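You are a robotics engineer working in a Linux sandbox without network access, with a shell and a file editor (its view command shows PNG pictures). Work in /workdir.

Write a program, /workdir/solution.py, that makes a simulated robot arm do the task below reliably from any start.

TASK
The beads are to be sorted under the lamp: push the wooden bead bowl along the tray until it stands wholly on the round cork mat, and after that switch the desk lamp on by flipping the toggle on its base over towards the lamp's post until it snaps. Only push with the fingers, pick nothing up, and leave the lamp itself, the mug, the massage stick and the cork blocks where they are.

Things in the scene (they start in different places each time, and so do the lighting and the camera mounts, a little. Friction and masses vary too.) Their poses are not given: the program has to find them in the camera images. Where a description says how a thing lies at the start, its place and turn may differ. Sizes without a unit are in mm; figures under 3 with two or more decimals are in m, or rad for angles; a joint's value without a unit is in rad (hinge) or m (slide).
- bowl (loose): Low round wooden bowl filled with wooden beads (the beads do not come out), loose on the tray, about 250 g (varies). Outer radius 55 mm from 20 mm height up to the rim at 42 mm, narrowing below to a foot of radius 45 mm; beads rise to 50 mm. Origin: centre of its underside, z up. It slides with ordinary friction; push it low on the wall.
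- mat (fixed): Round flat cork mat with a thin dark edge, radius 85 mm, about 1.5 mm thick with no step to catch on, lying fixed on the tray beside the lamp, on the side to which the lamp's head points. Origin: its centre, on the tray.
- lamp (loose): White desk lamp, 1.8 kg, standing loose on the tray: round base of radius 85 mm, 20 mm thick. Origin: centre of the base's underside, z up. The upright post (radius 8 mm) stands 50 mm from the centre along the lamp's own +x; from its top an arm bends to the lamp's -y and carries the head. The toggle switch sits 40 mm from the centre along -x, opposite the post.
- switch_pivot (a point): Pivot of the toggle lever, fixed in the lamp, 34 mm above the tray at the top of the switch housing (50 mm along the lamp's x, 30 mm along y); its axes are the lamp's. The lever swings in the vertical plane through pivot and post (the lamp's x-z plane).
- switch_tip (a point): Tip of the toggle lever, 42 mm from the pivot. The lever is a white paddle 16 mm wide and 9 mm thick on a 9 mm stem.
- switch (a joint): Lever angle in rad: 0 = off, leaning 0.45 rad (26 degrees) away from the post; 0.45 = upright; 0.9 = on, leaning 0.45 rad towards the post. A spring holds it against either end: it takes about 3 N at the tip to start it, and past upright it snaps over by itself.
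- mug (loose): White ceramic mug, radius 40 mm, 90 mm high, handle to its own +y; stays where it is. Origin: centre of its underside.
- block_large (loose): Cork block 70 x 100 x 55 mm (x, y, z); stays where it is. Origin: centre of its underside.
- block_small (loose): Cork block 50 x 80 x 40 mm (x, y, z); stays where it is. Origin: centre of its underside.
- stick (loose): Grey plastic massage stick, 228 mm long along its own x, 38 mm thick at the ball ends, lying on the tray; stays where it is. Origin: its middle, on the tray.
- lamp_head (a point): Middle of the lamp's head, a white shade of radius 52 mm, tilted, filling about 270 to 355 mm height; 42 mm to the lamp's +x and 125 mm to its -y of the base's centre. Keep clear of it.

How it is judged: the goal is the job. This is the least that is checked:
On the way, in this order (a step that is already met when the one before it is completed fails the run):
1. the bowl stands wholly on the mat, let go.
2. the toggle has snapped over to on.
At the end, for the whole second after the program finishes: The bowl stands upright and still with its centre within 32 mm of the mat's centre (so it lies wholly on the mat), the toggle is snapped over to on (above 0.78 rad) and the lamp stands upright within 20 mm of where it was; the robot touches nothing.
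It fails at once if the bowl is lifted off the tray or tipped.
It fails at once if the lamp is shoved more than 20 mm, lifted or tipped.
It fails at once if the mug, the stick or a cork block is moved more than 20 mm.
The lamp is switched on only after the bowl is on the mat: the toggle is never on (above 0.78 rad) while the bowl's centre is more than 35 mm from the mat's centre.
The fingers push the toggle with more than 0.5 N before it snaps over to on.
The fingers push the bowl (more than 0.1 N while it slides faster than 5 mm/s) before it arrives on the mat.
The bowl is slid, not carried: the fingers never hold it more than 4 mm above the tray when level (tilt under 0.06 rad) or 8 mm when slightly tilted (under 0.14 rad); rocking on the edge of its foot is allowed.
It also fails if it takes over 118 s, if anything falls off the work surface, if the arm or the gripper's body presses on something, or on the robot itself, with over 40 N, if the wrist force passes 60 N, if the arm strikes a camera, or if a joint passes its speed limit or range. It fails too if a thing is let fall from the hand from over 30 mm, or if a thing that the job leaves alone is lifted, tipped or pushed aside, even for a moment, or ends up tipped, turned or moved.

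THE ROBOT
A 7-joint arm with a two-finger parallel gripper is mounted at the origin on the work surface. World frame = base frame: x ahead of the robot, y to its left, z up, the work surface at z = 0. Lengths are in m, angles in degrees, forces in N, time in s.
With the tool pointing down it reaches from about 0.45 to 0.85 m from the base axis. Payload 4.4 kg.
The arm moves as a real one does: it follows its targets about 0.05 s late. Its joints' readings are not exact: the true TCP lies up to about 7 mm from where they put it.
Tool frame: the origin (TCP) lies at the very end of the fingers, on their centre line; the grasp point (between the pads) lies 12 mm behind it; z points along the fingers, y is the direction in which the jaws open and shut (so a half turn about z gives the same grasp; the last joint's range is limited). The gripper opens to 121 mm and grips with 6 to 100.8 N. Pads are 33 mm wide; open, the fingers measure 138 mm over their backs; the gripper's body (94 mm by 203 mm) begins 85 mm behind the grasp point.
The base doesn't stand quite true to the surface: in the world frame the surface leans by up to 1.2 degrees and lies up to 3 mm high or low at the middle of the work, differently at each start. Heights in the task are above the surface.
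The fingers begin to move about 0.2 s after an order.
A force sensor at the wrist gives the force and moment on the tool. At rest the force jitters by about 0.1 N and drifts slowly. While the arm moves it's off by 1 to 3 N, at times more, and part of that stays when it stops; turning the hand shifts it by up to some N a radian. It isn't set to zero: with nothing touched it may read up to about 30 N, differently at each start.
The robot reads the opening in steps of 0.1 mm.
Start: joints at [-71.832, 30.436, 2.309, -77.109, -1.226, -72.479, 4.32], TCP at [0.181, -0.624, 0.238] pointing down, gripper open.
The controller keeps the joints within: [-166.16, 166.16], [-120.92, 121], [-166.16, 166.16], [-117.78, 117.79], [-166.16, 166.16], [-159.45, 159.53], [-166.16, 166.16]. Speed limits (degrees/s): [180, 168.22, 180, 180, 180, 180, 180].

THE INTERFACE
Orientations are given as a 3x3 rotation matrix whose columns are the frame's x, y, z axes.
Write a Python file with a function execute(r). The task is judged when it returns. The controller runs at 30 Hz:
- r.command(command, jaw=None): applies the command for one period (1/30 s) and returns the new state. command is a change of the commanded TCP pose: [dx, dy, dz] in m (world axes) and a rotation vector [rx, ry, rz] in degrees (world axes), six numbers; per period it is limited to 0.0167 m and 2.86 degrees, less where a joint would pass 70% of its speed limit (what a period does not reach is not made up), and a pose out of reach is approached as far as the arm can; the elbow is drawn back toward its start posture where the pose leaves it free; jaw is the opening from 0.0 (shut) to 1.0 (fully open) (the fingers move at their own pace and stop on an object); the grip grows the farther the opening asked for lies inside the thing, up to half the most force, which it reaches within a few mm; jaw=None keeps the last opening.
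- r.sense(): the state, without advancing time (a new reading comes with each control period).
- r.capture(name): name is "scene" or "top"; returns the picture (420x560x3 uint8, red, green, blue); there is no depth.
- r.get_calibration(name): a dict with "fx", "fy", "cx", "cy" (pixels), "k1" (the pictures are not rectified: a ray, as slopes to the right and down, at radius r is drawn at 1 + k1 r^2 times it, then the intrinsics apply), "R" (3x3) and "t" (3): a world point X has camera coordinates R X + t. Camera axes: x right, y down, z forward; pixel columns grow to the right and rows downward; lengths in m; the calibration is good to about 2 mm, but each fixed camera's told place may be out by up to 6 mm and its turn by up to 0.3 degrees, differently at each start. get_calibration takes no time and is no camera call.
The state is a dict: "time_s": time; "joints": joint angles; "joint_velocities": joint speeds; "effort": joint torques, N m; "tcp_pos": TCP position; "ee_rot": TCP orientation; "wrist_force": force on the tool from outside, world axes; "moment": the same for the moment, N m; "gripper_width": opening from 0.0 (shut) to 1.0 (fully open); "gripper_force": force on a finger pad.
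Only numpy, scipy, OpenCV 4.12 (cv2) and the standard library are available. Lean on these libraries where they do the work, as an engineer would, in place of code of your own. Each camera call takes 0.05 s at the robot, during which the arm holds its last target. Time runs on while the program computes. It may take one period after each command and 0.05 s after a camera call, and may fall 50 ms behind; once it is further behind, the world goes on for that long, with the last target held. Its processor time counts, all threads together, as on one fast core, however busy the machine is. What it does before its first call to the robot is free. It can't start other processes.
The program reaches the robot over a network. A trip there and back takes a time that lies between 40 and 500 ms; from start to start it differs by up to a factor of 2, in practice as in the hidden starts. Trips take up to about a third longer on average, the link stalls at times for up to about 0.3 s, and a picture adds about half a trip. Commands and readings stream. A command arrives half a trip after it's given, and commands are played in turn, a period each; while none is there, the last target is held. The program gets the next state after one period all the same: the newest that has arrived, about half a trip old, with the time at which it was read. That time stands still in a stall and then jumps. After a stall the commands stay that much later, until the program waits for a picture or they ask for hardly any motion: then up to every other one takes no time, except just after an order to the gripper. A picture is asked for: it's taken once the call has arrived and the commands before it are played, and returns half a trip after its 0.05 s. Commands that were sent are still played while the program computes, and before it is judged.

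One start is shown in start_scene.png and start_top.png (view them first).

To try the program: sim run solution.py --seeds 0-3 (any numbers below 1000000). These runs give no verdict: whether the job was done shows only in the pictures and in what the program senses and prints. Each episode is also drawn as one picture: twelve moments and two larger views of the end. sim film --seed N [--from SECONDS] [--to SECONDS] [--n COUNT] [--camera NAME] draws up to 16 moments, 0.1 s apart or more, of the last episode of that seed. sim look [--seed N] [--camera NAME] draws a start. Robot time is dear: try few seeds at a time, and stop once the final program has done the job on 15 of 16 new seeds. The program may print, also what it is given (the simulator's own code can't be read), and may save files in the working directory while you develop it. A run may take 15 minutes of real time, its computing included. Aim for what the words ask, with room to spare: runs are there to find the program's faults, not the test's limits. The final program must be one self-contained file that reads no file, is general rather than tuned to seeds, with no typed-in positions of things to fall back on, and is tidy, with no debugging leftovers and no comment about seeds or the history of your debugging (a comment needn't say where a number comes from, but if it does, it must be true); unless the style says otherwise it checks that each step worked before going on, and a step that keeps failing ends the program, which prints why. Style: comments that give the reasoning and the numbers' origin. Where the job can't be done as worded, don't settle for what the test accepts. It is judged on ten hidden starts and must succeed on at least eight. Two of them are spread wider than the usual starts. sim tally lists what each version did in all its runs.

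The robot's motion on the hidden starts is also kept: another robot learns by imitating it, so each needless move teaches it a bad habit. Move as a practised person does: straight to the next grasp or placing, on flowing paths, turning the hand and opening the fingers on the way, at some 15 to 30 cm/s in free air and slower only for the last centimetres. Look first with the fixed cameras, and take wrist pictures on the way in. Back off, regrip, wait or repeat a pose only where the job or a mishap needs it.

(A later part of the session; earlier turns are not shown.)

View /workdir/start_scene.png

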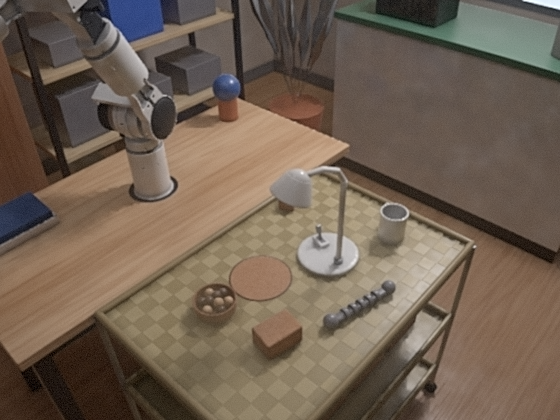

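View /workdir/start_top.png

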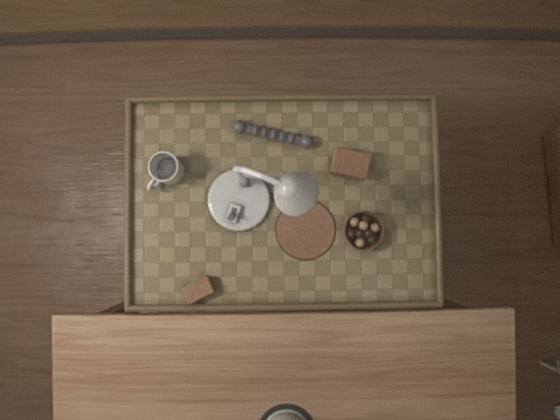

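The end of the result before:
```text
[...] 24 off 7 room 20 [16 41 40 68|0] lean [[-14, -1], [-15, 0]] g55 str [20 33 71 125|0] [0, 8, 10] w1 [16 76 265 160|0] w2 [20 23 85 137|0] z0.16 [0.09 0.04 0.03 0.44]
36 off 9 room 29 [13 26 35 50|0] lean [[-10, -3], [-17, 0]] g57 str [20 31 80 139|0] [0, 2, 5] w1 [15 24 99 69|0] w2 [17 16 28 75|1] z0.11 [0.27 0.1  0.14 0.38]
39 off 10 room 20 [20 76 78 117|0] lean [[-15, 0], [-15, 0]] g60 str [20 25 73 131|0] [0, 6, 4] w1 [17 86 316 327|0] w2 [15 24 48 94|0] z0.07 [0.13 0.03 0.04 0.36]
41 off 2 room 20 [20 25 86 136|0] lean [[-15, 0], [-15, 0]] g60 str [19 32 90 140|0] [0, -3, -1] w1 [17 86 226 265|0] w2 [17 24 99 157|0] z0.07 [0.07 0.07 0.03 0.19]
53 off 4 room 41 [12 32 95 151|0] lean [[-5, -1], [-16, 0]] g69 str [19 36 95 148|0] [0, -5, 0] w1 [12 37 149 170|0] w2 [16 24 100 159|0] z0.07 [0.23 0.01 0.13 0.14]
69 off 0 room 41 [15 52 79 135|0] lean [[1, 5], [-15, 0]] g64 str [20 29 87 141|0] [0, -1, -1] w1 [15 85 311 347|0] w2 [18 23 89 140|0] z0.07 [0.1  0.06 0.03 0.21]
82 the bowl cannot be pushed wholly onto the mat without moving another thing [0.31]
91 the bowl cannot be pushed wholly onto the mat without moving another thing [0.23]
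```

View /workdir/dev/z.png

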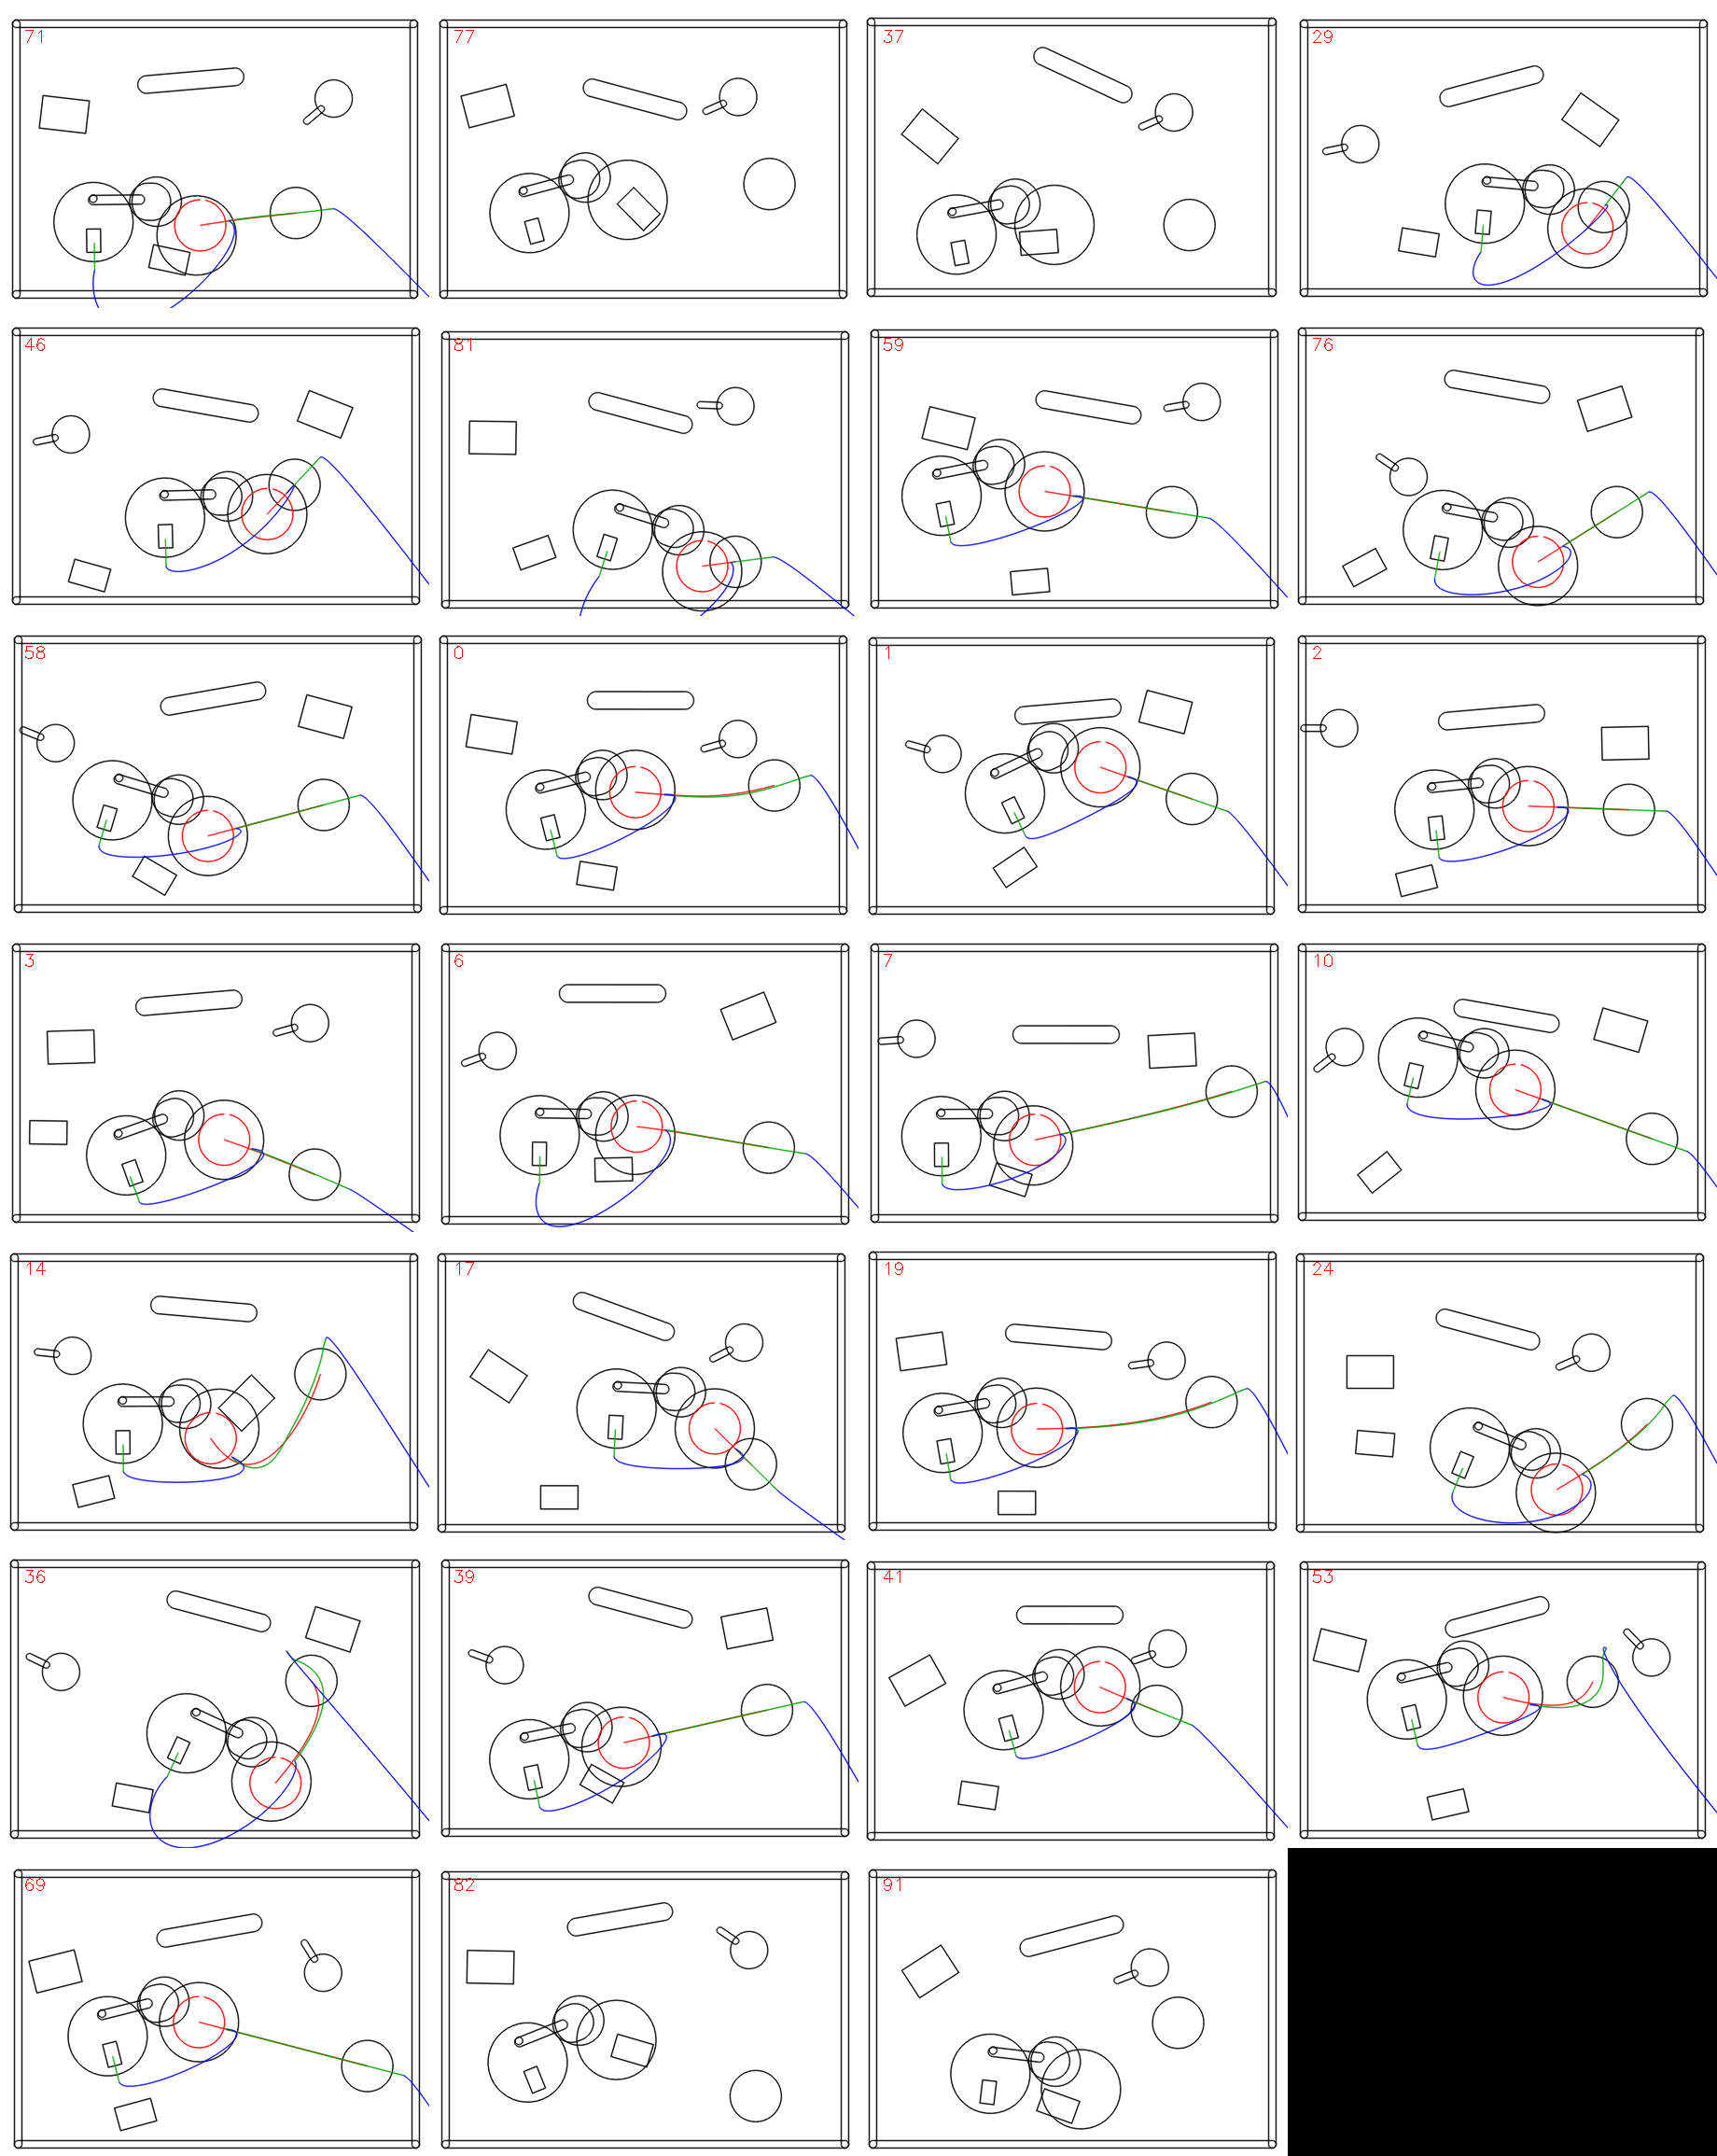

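```bash
cd /workdir; PYTHONPATH=dev python3 - <<'E'
from ed import Ed
e=Ed('dev/p2.py')
e.rep('''def crowding(states, prisms):
    """Residuals (m) for a batch of paths: margins not kept, and joints strained."""''','''def crowding(states, prisms, weight=1.0):
    """Residuals (m) for a batch of paths: margins not kept, and joints strained."""''')
e.span("    worst = [part.max","def passable",'''    worst = stack(*(part.max(axis=-1) for part in np.split(short, np.cumsum(COUNTS)[:-1], -1)))
    return (weight * np.concatenate([worst, 0.1 * short, 0.3 * strain], -1)).reshape(len(states), -1)


''')
e.span("    # If the direct way is shut","        states = path(x[None]",'''
    def residuals(x):
        states = path(x, np.linspace(0.05, 0.95, 19))
        # Samples far apart count more, or hurrying through a narrow place would seem to help.
        spacing = np.gradient(arc_length(states[..., :3]), axis=1)[..., None]
        return np.hstack([crowding(states, prisms, np.sqrt(0.3 + spacing / 0.02)),
                          weights * (x - plain)])

    # If the direct way is shut, try from a bow towards the robot, then from one over the top.
    for bow in ((0, 0, 0), (-0.12, 0, 0.03), (0, 0, 0.30)):
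        x, _ = optimise(residuals, plain + np.r_[0, 0, 0, bow, bow, np.zeros(9)],
                        np.r_[[0.05] * 12, [0.3] * 6])
''')
E
cat > dev/p3.py <<'E'


# ---------------------------------------------------------------- moving

PERIOD = 1 / 30
AIR_SPEED, PUSH_SPEED, TOUCH_SPEED = 0.27, 0.12, 0.05
STROKE_SPEED = 0.025    # the stroke must outlast the readings' delay, up to about 0.7 s
TURN_SPEED = np.radians(65)     # the controller allows 86 degrees a second
ACCELERATION = 0.6
FORCE_LIMIT = 25.0      # N of change; the job needs under 5


def timed(states, speed):
    """A path at one state per period, within speed and acceleration limits, from rest to rest."""
    s = arc_length(np.c_[states[:, :3], states[:, YAW:GAP] * AIR_SPEED / TURN_SPEED / 2])
    even = np.linspace(0, s[-1], int(s[-1] / 0.001) + 3)
    states, step = resample(even, s, states), even[1]
    slope = np.gradient(gaussian_filter1d(states, 4, axis=0, mode="nearest"), step, axis=0)
    curvature = np.linalg.norm(np.gradient(slope[:, :3], step, axis=0), axis=1)
    turning = np.linalg.norm(slope[:, YAW:GAP], axis=1)
    limit = np.min([np.interp(even, s, speed), np.sqrt(ACCELERATION / (curvature + 1e-9)),
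                    TURN_SPEED / (turning + 1e-9)], axis=0)
    limit[[0, -1]] = 0
    v = np.sqrt((limit ** 2 + 2 * ACCELERATION * np.abs(even[:, None] - even)).min(axis=1))
    t = np.r_[0, np.cumsum(2 * step / (v[1:] + v[:-1]))]
    ticks = np.arange(-2 * PERIOD, t[-1] + 3 * PERIOD, PERIOD)
    smooth = gaussian_filter1d(resample(ticks, t, states), 1.2, axis=0, mode="nearest")
    smooth[:, GAP] = np.interp(ticks, t, states[:, GAP])
    return smooth


def resample(at, along, states):
    return stack(*(np.interp(at, along, column) for column in states.T))


def joined(now, states):
    """The path, bent over its first 40 mm so that it starts where the hand is."""
    s = arc_length(states[:, :3])
    fade = 1 - ramp(s, 0, min(0.04, s[-1]))
    return states + np.r_[now[:GAP] - states[0, :GAP], 0] * fade[:, None]


class Arm:
    """Streams hand states, given in the tray's frame, to the robot."""

    def __init__(self, robot, scene):
        self.robot, self.scene = robot, scene
        reading = robot.sense()
        self.target = np.array(reading["tcp_pos"]), np.array(reading["ee_rot"])
        self.rest_force = np.array(reading["wrist_force"])
        tool = scene.lean.T @ self.target[1]
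        tip = np.cross((0, 0, 1), -tool[:, 2])
        tip = unit(tip) * np.arcsin(np.linalg.norm(tip))
        level = Rotation.from_rotvec(-tip).apply(tool[:, 0])
        self.state = np.r_[self.position(reading), np.arctan2(level[1], level[0]),
                           tip[1], -tip[0], reading["gripper_width"] * FULL_GAP]

    def position(self, reading):
        return self.scene.lean.T @ (reading["tcp_pos"] - self.scene.shift)

    def step(self, state, gap=None):
        position = self.scene.lean @ state[:3] + self.scene.shift
        tool = self.scene.lean @ axes(state)
        turn = Rotation.from_matrix(tool @ self.target[1].T).as_rotvec(degrees=True)
        reading = self.robot.command(np.r_[position - self.target[0], turn],
                                     None if gap is None else gap / FULL_GAP)
        self.target, self.state = (position, tool), state.copy()
        if np.linalg.norm(reading["wrist_force"] - self.rest_force) > FORCE_LIMIT:
            raise Stop("the hand ran into something")
        return reading

    def play(self, states):
        """Steps through timed states and yields the readings. The fingers move at their own
        pace, so they get one order, when the planned gap begins to change."""
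        gap = states[-1, GAP]
        change = np.abs(states[:, GAP] - states[0, GAP]) > 0.001
        order = change.argmax() if change.any() else None
        for i, state in enumerate(states):
            yield self.step(state, gap if i == order else None)

    def move(self, states, speed):
        for _ in self.play(timed(states, speed)):
            pass

    def recalibrate(self, error):
        """The hand is really `error` (x, y) away from where the arm's readings put it."""
        self.state[:2] += error
        self.scene.shift = self.scene.shift - self.scene.lean @ np.r_[error, 0]

    def mask(self, view):
        """Picture that is 0 where the hand, the wrist and the forearm may show."""
        corners = 0.8 * np.array(list(np.ndindex(2, 2, 2))) * 2 - 0.8
        boxes = posture(self.state)[0][:, None] + RADII[:, None, None] * corners
        fingers, body, motor, forearm = np.split(boxes, np.cumsum(COUNTS)[:-1])
        return view.mask([*np.split(fingers, 2), body[:-3], body[-3:], motor, forearm], grow=2)


# ---------------------------------------------------------------- the job

def locate_bowl(arm, scene, views, expected):
    """Finds the bowl near where it should be, with the hand and the shade partly in the way.
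    The camera with the better view goes first; the other is asked only if that is not enough."""
    rim, outward, _ = ring(0.049, 0.042, 60)
    others = scene.prisms(without=["bowl"])
    clear = {view: arm.mask(view) * view.clear_of(others, 0.042) for view in views}
    steps = np.arange(-0.030, 0.031, 0.002)
    places = stack(expected[0] + steps[:, None], expected[1] + steps, 0.0).reshape(-1, 1, 3)
    in_view = {v: lookup(clear[v], v.project(rim + (*expected, 0))).mean() for v in views}
    votes, used = 0, []
    for view in sorted(views, key=in_view.get, reverse=True):
        view.capture()
        used.append(view)
        outer, inner = (view.project(places + rim + s * outward) for s in (0.003, -0.003))
        contrast = lookup(view.colour[..., 2], outer) - lookup(view.colour[..., 2], inner)
        votes += (np.clip(contrast / 0.25, -1, 1) * lookup(clear[view], outer)).mean(axis=1)
        if votes.max() > 0.4:   # a bowl in full view scores about 0.9, other places under 0.25
            break
    pose = places[votes.argmax(), 0]
    if votes.max() < 0.3:       # it has slipped off the fingers on the way
        pose = find_bowl(scene, views, find_tray(scene, views[0]), clear)
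    for reach in (2.5, 1.5):
        scene.poses["bowl"] = pose
        edges = [find_edges(view, scene, "bowl", reach, clear[view]) for view in used]
        fit = least_squares(lambda d: np.concatenate(
            [edge_errors(view, pose + (*d, 0), e) for view, e in zip(used, edges)]), (0, 0))
        pose = pose + (*fit.x, 0)
    scene.poses["bowl"] = pose
    return pose[:2]


def check_bowl(arm, scene, views):
    """Looks at the bowl and tells whether it sits against both fingers. If so, what is left
    between picture and expectation is the disagreement of cameras and arm, and is taken out."""
    expected = arm.state[:2] + seat(arm.state)[0]
    error = locate_bowl(arm, scene, views, expected) - expected
    seated = np.linalg.norm(error) < 0.022      # the stated errors add up to 20 mm at worst
    if seated:
        arm.recalibrate(error)
    return seated


def push_bowl(arm, scene, views, push, centres):
    """Comes down behind the bowl and pushes it along the plan. Tells whether it is on the mat."""
    way = way_to_push(scene, arm.state, push)
    travel = np.r_[0, arc_length(centres)]
    room = np.r_[1, bowl_room(centres, scene.prisms(without=["bowl"]))]
    speed = TOUCH_SPEED + (PUSH_SPEED - TOUCH_SPEED) * ramp(travel, 0.005, 0.04) * (room > 0.012)
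    # Where the bowl must pass a thing more closely than cameras and arm agree, they are
    # brought into line before: once the bowl is seated, and 30 mm short of the narrow place.
    narrow = (room < 0.014) & (travel > 0.03)
    pause = len(push)
    if narrow.any():
        pause = min(np.searchsorted(travel, max(0.03, travel[narrow][0] - 0.03)) + 1, pause)
    arm.move(np.vstack([way[:-1], push[:pause]]),
             np.r_[np.full(len(way) - 1, AIR_SPEED), speed[:pause]])
    if check_bowl(arm, scene, views) and pause < len(push):
        arm.move(joined(arm.state, push[pause - 1:]), speed[pause - 1:])
        check_bowl(arm, scene, views)
    off = np.linalg.norm(scene.poses["bowl"][:2] - scene.poses["mat"][:2])
    print(f"bowl: {1000 * off:.0f} mm from the mat's centre")
    return off < ON_MAT


def first_touch(places, forces):
    """Where along the stroke the resistance first rose, or None. The sensor's offset moves,
    so each reading is compared with those just before it; slow motion jitters it by 0.3 N."""
    places, forces = np.array(places), np.array(forces)
    before = forces[:-2][(places[:-2] > places[-1] - 0.012)]
    if len(before) >= 3 and forces[-2:].min() - np.median(before) > 1.0:
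        return places[-2]
    return None


def flip_toggle(arm, scene, way, stroke):
    """Pushes the lever past upright and draws back. Tells whether the fingers felt it."""
    origin, ahead = stroke[0, :2], heading_vector(scene.poses["lamp"][2])
    along = (stroke[:, :2] - origin) @ ahead
    pace = (STROKE_LIMIT - STROKE_START) / along[-1]

    def progress(position):
        return STROKE_START + (position[..., :2] - origin) @ ahead

    states = timed(np.vstack([way[:-1], stroke]),
                   np.r_[np.full(len(way) - 1, AIR_SPEED), np.full(len(stroke), STROKE_SPEED)])
    on_stroke = np.linalg.norm(states[:, :3] - stroke[0, :3], axis=1).argmin()
    for reading in arm.play(states[:on_stroke]):
        pass
    places, forces, touch, end, i, last = [], [], None, STROKE_UPRIGHT, on_stroke, None
    for _ in range(int(6 / PERIOD)):
        waiting = i + 1 == len(states) or progress(states[i]) >= end
        i += not waiting
        reading = arm.step(states[i])
        at = progress(arm.position(reading))
        new, last = reading["time_s"] != last, reading["time_s"]
        if new and touch is None and at > STROKE_START and \
                np.linalg.norm(arm.position(reading) - stroke[:, :3], axis=1).min() < 0.004:
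            places.append(at)
            forces.append(-(scene.lean.T @ reading["wrist_force"])[:2] @ ahead)
            touch = first_touch(places, forces)
        if touch is not None:
            end = touch + STROKE_OVER
            if progress(states[i]) >= end:
                break
        elif waiting and at > progress(states[i]) - 0.002:
            # The readings have caught up, and still nothing is felt.
            if end > STROKE_UPRIGHT:
                break
            end = STROKE_OVER
    for _ in range(3):      # lets the arm, 0.05 s behind its target, finish the stroke
        arm.step(arm.state)
    back = np.tile(arm.state, (21, 1))
    u = np.linspace(0, 1, 21)
    back[:, :3] += bezier(np.array([(0, 0, 0), (*(-0.03 * ahead), 0), (*(-0.045 * ahead), 0.02)]), u)
    back[:, LEAN] += (stroke[0, LEAN] - arm.state[LEAN]) * u[:, None]
    arm.move(back, np.full(21, AIR_SPEED))
    print("toggle: touch", touch, "end", end)
    return touch is not None


def work(robot):
    views = [View(robot, "top"), View(robot, "scene")]
    scene = survey(views)
    arm = Arm(robot, scene)
    stroke = plan_stroke(scene, gap=0.006, depth=0.016)
    for _ in range(3):
        push, centres = plan_push(scene)
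        onward = way_to_stroke(scene, push[-1], stroke, centres[-1])
        if push_bowl(arm, scene, views, push, centres):
            break
    else:
        raise Stop("the bowl would not go wholly onto the mat in three pushes")
    flip_toggle(arm, scene, joined(arm.state, onward), stroke)
    views[1].capture()
    views[0].capture()


def execute(r):
    try:
        work(r)
    except Stop as reason:
        print(f"stopped: {reason}")
E
PYTHONPATH=dev python3 - <<'E'
from ed import Ed
e=Ed('dev/p2.py')
e.rep('''def way_to_stroke(scene, now, stroke):
    """Back and up from the bowl, round the shade, and level onto the stroke's line."""
''','''def way_to_stroke(scene, now, stroke, bowl):
    """Back and up from the bowl, round the shade, and level onto the stroke's line."""
    prisms = np.vstack([with_lever(scene, without=["bowl"]), prisms_at((*bowl, 0), SOLIDS["bowl"])])
''')
e.rep("leave, arrive, with_lever(scene))","leave, arrive, prisms)")
e.rep("def with_lever(scene):\n    return np.vstack([scene.prisms(),","def with_lever(scene, without=()):\n    return np.vstack([scene.prisms(without),")
e=Ed('dev/p1.py')
e.span("def find_bowl","    return best_match(\"bowl\"",'''def find_bowl(scene, views, on_tray, clear=None):
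    """Beads are dark and reddish, unlike shadows (not red) and cork (not dark)."""
    lamp = prisms_at(scene.poses["lamp"], SOLIDS["lamp"])
    shown = [np.where(clear[v] if clear else 1, v.cork * v.dark ** 0.5, 0.5) for v in views]
    beads = np.mean([v.evidence(s, 0.042, lamp) for v, s in zip(views, shown)], axis=0)
''')
e=Ed('dev/tplan.py');e.rep("push[-1],st)","push[-1],st,cen[-1])")
E
cat > dev/wrap.py <<'E'


import pickle as _pk
_exec=execute
_scenes=[]
_survey=survey
def survey(v):
    s=_survey(v); import copy; _scenes.append(copy.deepcopy(s.__dict__)); _scenes.append(s.__dict__); return s
class _Spy:
    def __init__(s,r): s.r=r; s.log=[]; s.pics=[]
    def __getattr__(s,n): return getattr(s.r,n)
    def command(s,c,jaw=None):
        st=s.r.command(c,jaw); s.log.append((np.array(c),jaw,st)); return st
    def capture(s,n):
        p=s.r.capture(n); s.pics.append((n,len(s.log),p)); return p
def execute(r):
    s=_Spy(r)
    try: _exec(s)
    finally:
        k='%d'%(r.get_calibration('top')['t'][2]*1e9); print('KEY',k)
        d=dict(log=s.log,pics=s.pics,scenes=_scenes,top=s.pics[0][2],scene=s.pics[1][2],top_cal=r.get_calibration('top'),scene_cal=r.get_calibration('scene'))
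        _pk.dump(d,open('/workdir/dev/data/tmp_%s.pkl'%k,'wb'))
E
cat dev/p1.py dev/p2.py dev/p3.py > solution.py; OPENBLAS_NUM_THREADS=1 python3 dev/tplan.py solution 71 29 46 81 76 6 36 3 24 | cut -c1-200
cat > dev/go.sh <<'E'
cd /workdir; cat solution.py dev/wrap.py > dev/logged.py; sim run dev/logged.py --seeds $1 > dev/o.txt; python3 dev/ren.py r < dev/o.txt | grep -v KEY
E
bash dev/go.sh 2
```

```text
71 off 23 room 7 [20 92 93 136|0] lean [[-15, 0], [-15, 0]] g60 str [20 30 79 138|0] [0, 3, 5] w1 [17 86 293 324|0] w2 [17 18 31 80|1] z0.12 [0.07 0.04 0.03 0.39]
29 off 0 room 75 [20 30 45 58|0] lean [[-15, 0], [-15, 0]] g60 str [20 26 62 121|0] [-2, 10, 5] w1 [17 64 115 97|0] w2 [20 21 32 82|1] z0.10 [0.02 0.09 0.03 0.36]
46 off 0 room 74 [18 60 74 80|0] lean [[-15, 0], [-15, 0]] g60 str [20 26 57 116|0] [-5, 11, 3] w1 [17 64 171 128|0] w2 [14 23 35 79|0] z0.08 [0.02 0.09 0.03 0.42]
81 off 11 room 19 [20 78 64 101|0] lean [[-15, 0], [-15, 0]] g60 str [21 28 62 115|0] [0, 12, 10] w1 [17 86 148 171|0] w2 [20 22 67 124|0] z0.17 [0.09 0.04 0.03 0.52]
76 off 9 room 20 [20 49 48 82|0] lean [[-15, 0], [-15, 0]] g60 str [20 26 62 117|0] [0, 10, 9] w1 [17 86 253 215|0] w2 [20 24 71 129|0] z0.16 [0.06 0.04 0.03 0.51]
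6 off 18 room 12 [20 96 77 121|0] lean [[-15, 0], [-15, 0]] g60 str [20 29 78 137|0] [0, 3, 4] w1 [17 86 316 340|0] w2 [18 19 33 82|1] z0.10 [0.09 0.04 0.03 0.34]
36 off 9 room 29 [13 26 35 50|0] lean [[-10, -3], [-17, 0]] g57 str [20 31 80 139|0] [0, 2, 5] w1 [15 24 100 69|0] w2 [19 19 32 80|1] z0.13 [0.19 0.08 0.25 0.46]
3 off 0 room 31 [16 91 111 158|0] lean [[-15, 0], [-16, -1]] g60 str [22 22 35 80|0] [-17, 14, -9] w1 [16 86 316 347|0] w2 [15 25 33 80|0] z0.10 [0.12 0.05 0.03 0.13]
24 off 7 room 20 [16 41 40 68|0] lean [[-14, -1], [-15, 0]] g55 str [20 33 71 125|0] [0, 8, 10] w1 [16 76 265 160|0] w2 [20 23 85 141|0] z0.22 [0.07 0.03 0.03 0.96]
seed 2: ran (15.97 s, 0.78 s of it while the program computed)
  peaks (forces smoothed over 0.04 s; joint_speed as a share of its limit): {'wrist_N': 3.92, 'joint_speed': 0.37}
  printed:
    bowl: 9 mm from the mat's centre
    toggle: touch 0.0013618434839580938 end 0.024361843483958093
seed 2 drawn, picture: /workdir/pics/film_36_2.png
1 run
```

View /workdir/pics/film_36_2.png

```bash
cd /workdir; cat > dev/an.py <<'E'
from tp import *
import solution as S
sys.argv[1:]=sys.argv[1:] 
from scipy.spatial.transform import Rotation as Ro
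AX=np.array([[0,0,1],[0,1,0],[0,0,1],[0,-1,0],[0,0,1],[0,-1,0],[0,0,1.]])
OF=np.array([[0,0,.287],[0,.0827,0],[0,0,.521],[0,-.0703,0],[0,0,.4001],[0,-.0504,0],[0,0,.3758]])
def fk(q):
    M=np.eye(3);p=np.zeros(3);Ms=[];ps=[]
    for i in range(7):
        p=p+M@OF[i]; M=M@Ro.from_rotvec(AX[i]*q[i]).as_matrix(); Ms.append(M);ps.append(p)
    return np.array(ps),np.array(Ms)
def plot(series,w=900,h=200,title=''):
    m=np.full((h,w,3),255,np.uint8);X=np.concatenate([s[0] for s in series]);Y=np.concatenate([s[1] for s in series])
    for (x,y),c in zip(series,[(0,0,255),(0,150,0),(255,0,0),(0,0,0)]):
        cv2.polylines(m,[np.c_[40+(x-X.min())/np.ptp(X)*(w-50),h-20-(y-Y.min())/np.ptp(Y)*(h-40)].astype(np.int32)],False,c,1,cv2.LINE_AA)
    for v in np.linspace(Y.min(),Y.max(),5): cv2.putText(m,'%.2f'%v,(0,int(h-16-(v-Y.min())/np.ptp(Y)*(h-40))),0,.35,(0,0,0))
    for v in np.linspace(X.min(),X.max(),11): cv2.putText(m,'%.1f'%v,(int(25+(v-X.min())/np.ptp(X)*(w-50)),h-4),0,.35,(0,0,0))
    cv2.putText(m,title,(50,12),0,.45,(0,0,0));return m
rows=[];ends=[]
for s in sys.argv[1:]:
    d=pickle.load(open(f'/workdir/dev/data/r{s}.pkl','rb'));sc=S.Scene();sc.__dict__=d['scenes'][1];sc0=d['scenes'][0]
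    L=[l[2] for l in d['log']];t=np.array([l['time_s'] for l in L]);P=(np.array([l['tcp_pos'] for l in L])-sc.shift)@sc.lean;F=np.array([l['wrist_force'] for l in L]);Q=np.array([l['joints'] for l in L])
    lamp=sc.poses['lamp'];pr=sc.prisms(without=['bowl']);room=[]
    for l in L:
        ps,Ms=fk(np.radians(l['joints']));loc=np.vstack([S.FINGER_SPHERES,S.BODY_SPHERES])[:,:3].copy();loc[:S.COUNTS[0],1]*=l['gripper_width']*.0605+S.FINGER_SPHERES[:,3]
        c=np.vstack([l['tcp_pos']+loc@l['ee_rot'].T,ps[5]+S.MOTOR_STATIONS[:,None]*Ms[5][:,1],ps[4]-S.FOREARM_STATIONS[:,None]*Ms[4][:,2]]);c=(c-sc.shift)@sc.lean
        room.append([p.min() for p in np.split(np.minimum(S.solid_distance(pr,c),c[:,2])-S.RADII,np.cumsum(S.COUNTS)[:-1])])
    tgt=L[0]['tcp_pos']+np.sum([l[0][:3] for l in d['log']],0)
    print(s,'t0 %.1f T %.1f'%(t[0],t[-1]),'room',(np.min(room,0)*1000).round(),'q3',Q[:,2].min().round(),Q[:,2].max().round(),'q4',Q[:,3].min().round(1),'q7',Q[:,6].min().round(),Q[:,6].max().round(),'recal',((sc0['shift']-sc.shift)*1000).round(1),'pics',[(n[0],i) for n,i,_ in d['pics'][2:]])
    loc=S.place((0,0,-lamp[2]),P-[*lamp[:2],0]);k=np.nonzero((np.abs(loc[:,1])<.012)&(loc[:,0]>-.108)&(np.arange(len(t))>len(t)-150))[0]
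    Fl=S.place((0,0,-lamp[2]),F);u=np.r_[True,np.diff(t)>0];V=np.linalg.norm(np.gradient(P[u],t[u],axis=0),axis=1)
    a=plot([(t,F[:,i]-F[0,i]) for i in range(3)]+[(t[u],V*10)],title=s+' force, speed*10')
    b=plot([((loc[k,0]+S.PAD_HALF-S.TOUCH_X)*1000,Fl[k,i]-Fl[k[5],i]) for i in range(3)],600,title='stroke') if len(k)>6 else a[:,:600]*0
    vs=[S.View(Fake(d),n) for n in('top','scene')];u=vs[1].project(sc0['lean']@S.place(lamp,(-.04,0,.05))+sc0['shift']).astype(int)
    last=[p for n,i,p in d['pics'] if n=='scene'][-1]
    cr=lambda im:cv2.resize(im[u[1]-25:u[1]+25,u[0]-25:u[0]+25,::-1],(200,200),interpolation=cv2.INTER_CUBIC)
    rows.append(np.hstack([a,b,cr(d['scene']),cr(last)]))
cv2.imwrite('/workdir/dev/z.png',np.vstack(rows))
E
python3 dev/an.py 2
```

View /workdir/dev/z.png

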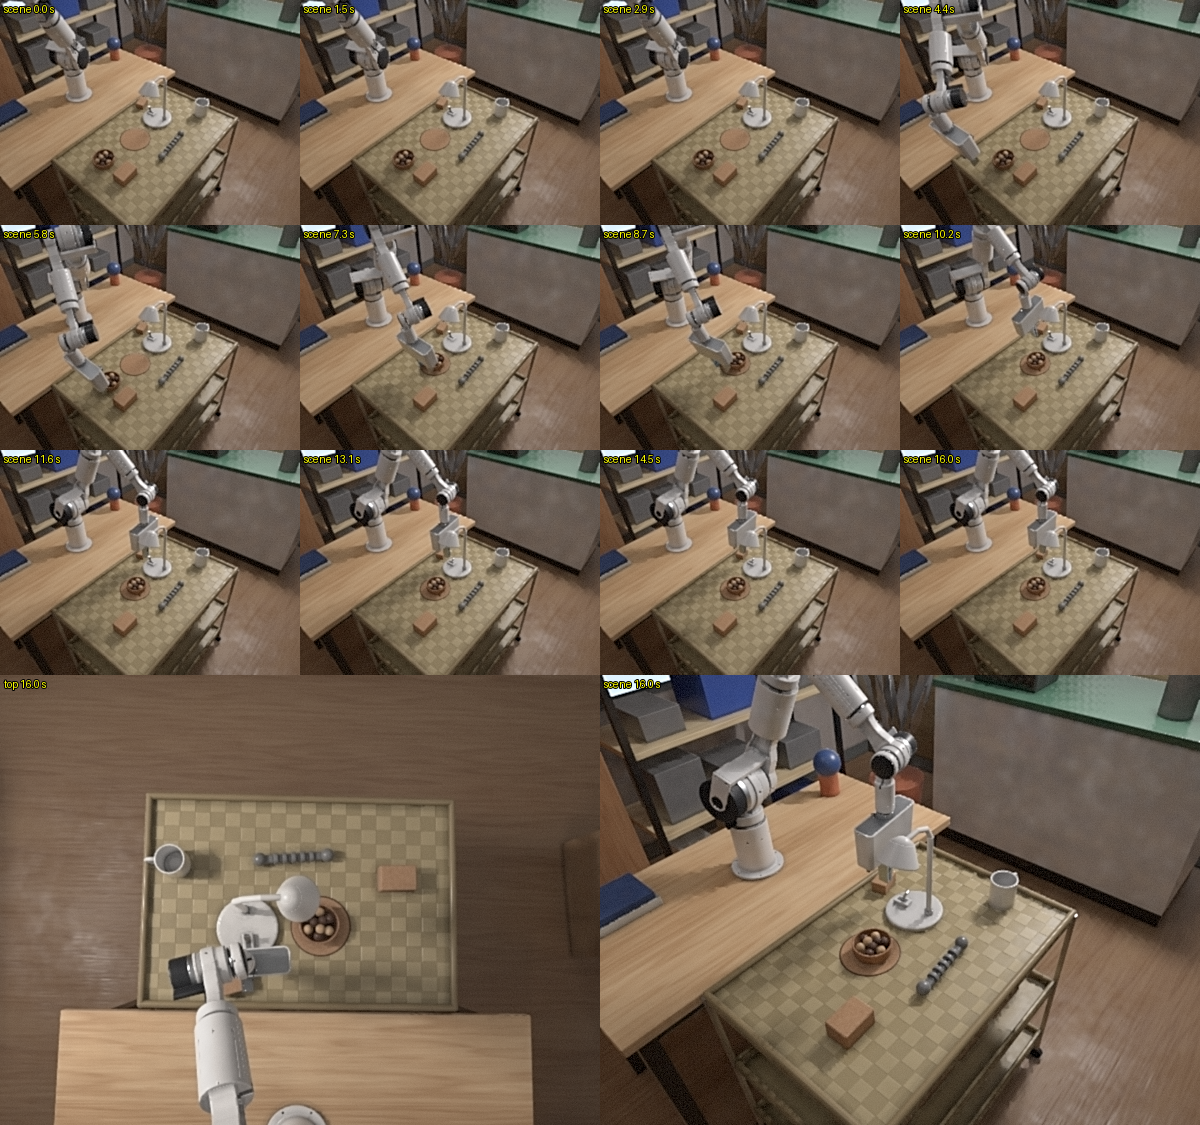

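```text
2 t0 2.0 T 13.0 room [ 18.  25.  62. 112.] q3 2.0 23.0 q4 -116.5 q7 -6.0 66.0 recal [5.7 6.8 0.1] pics [('t', 149), ('s', 305), ('t', 305)]
```

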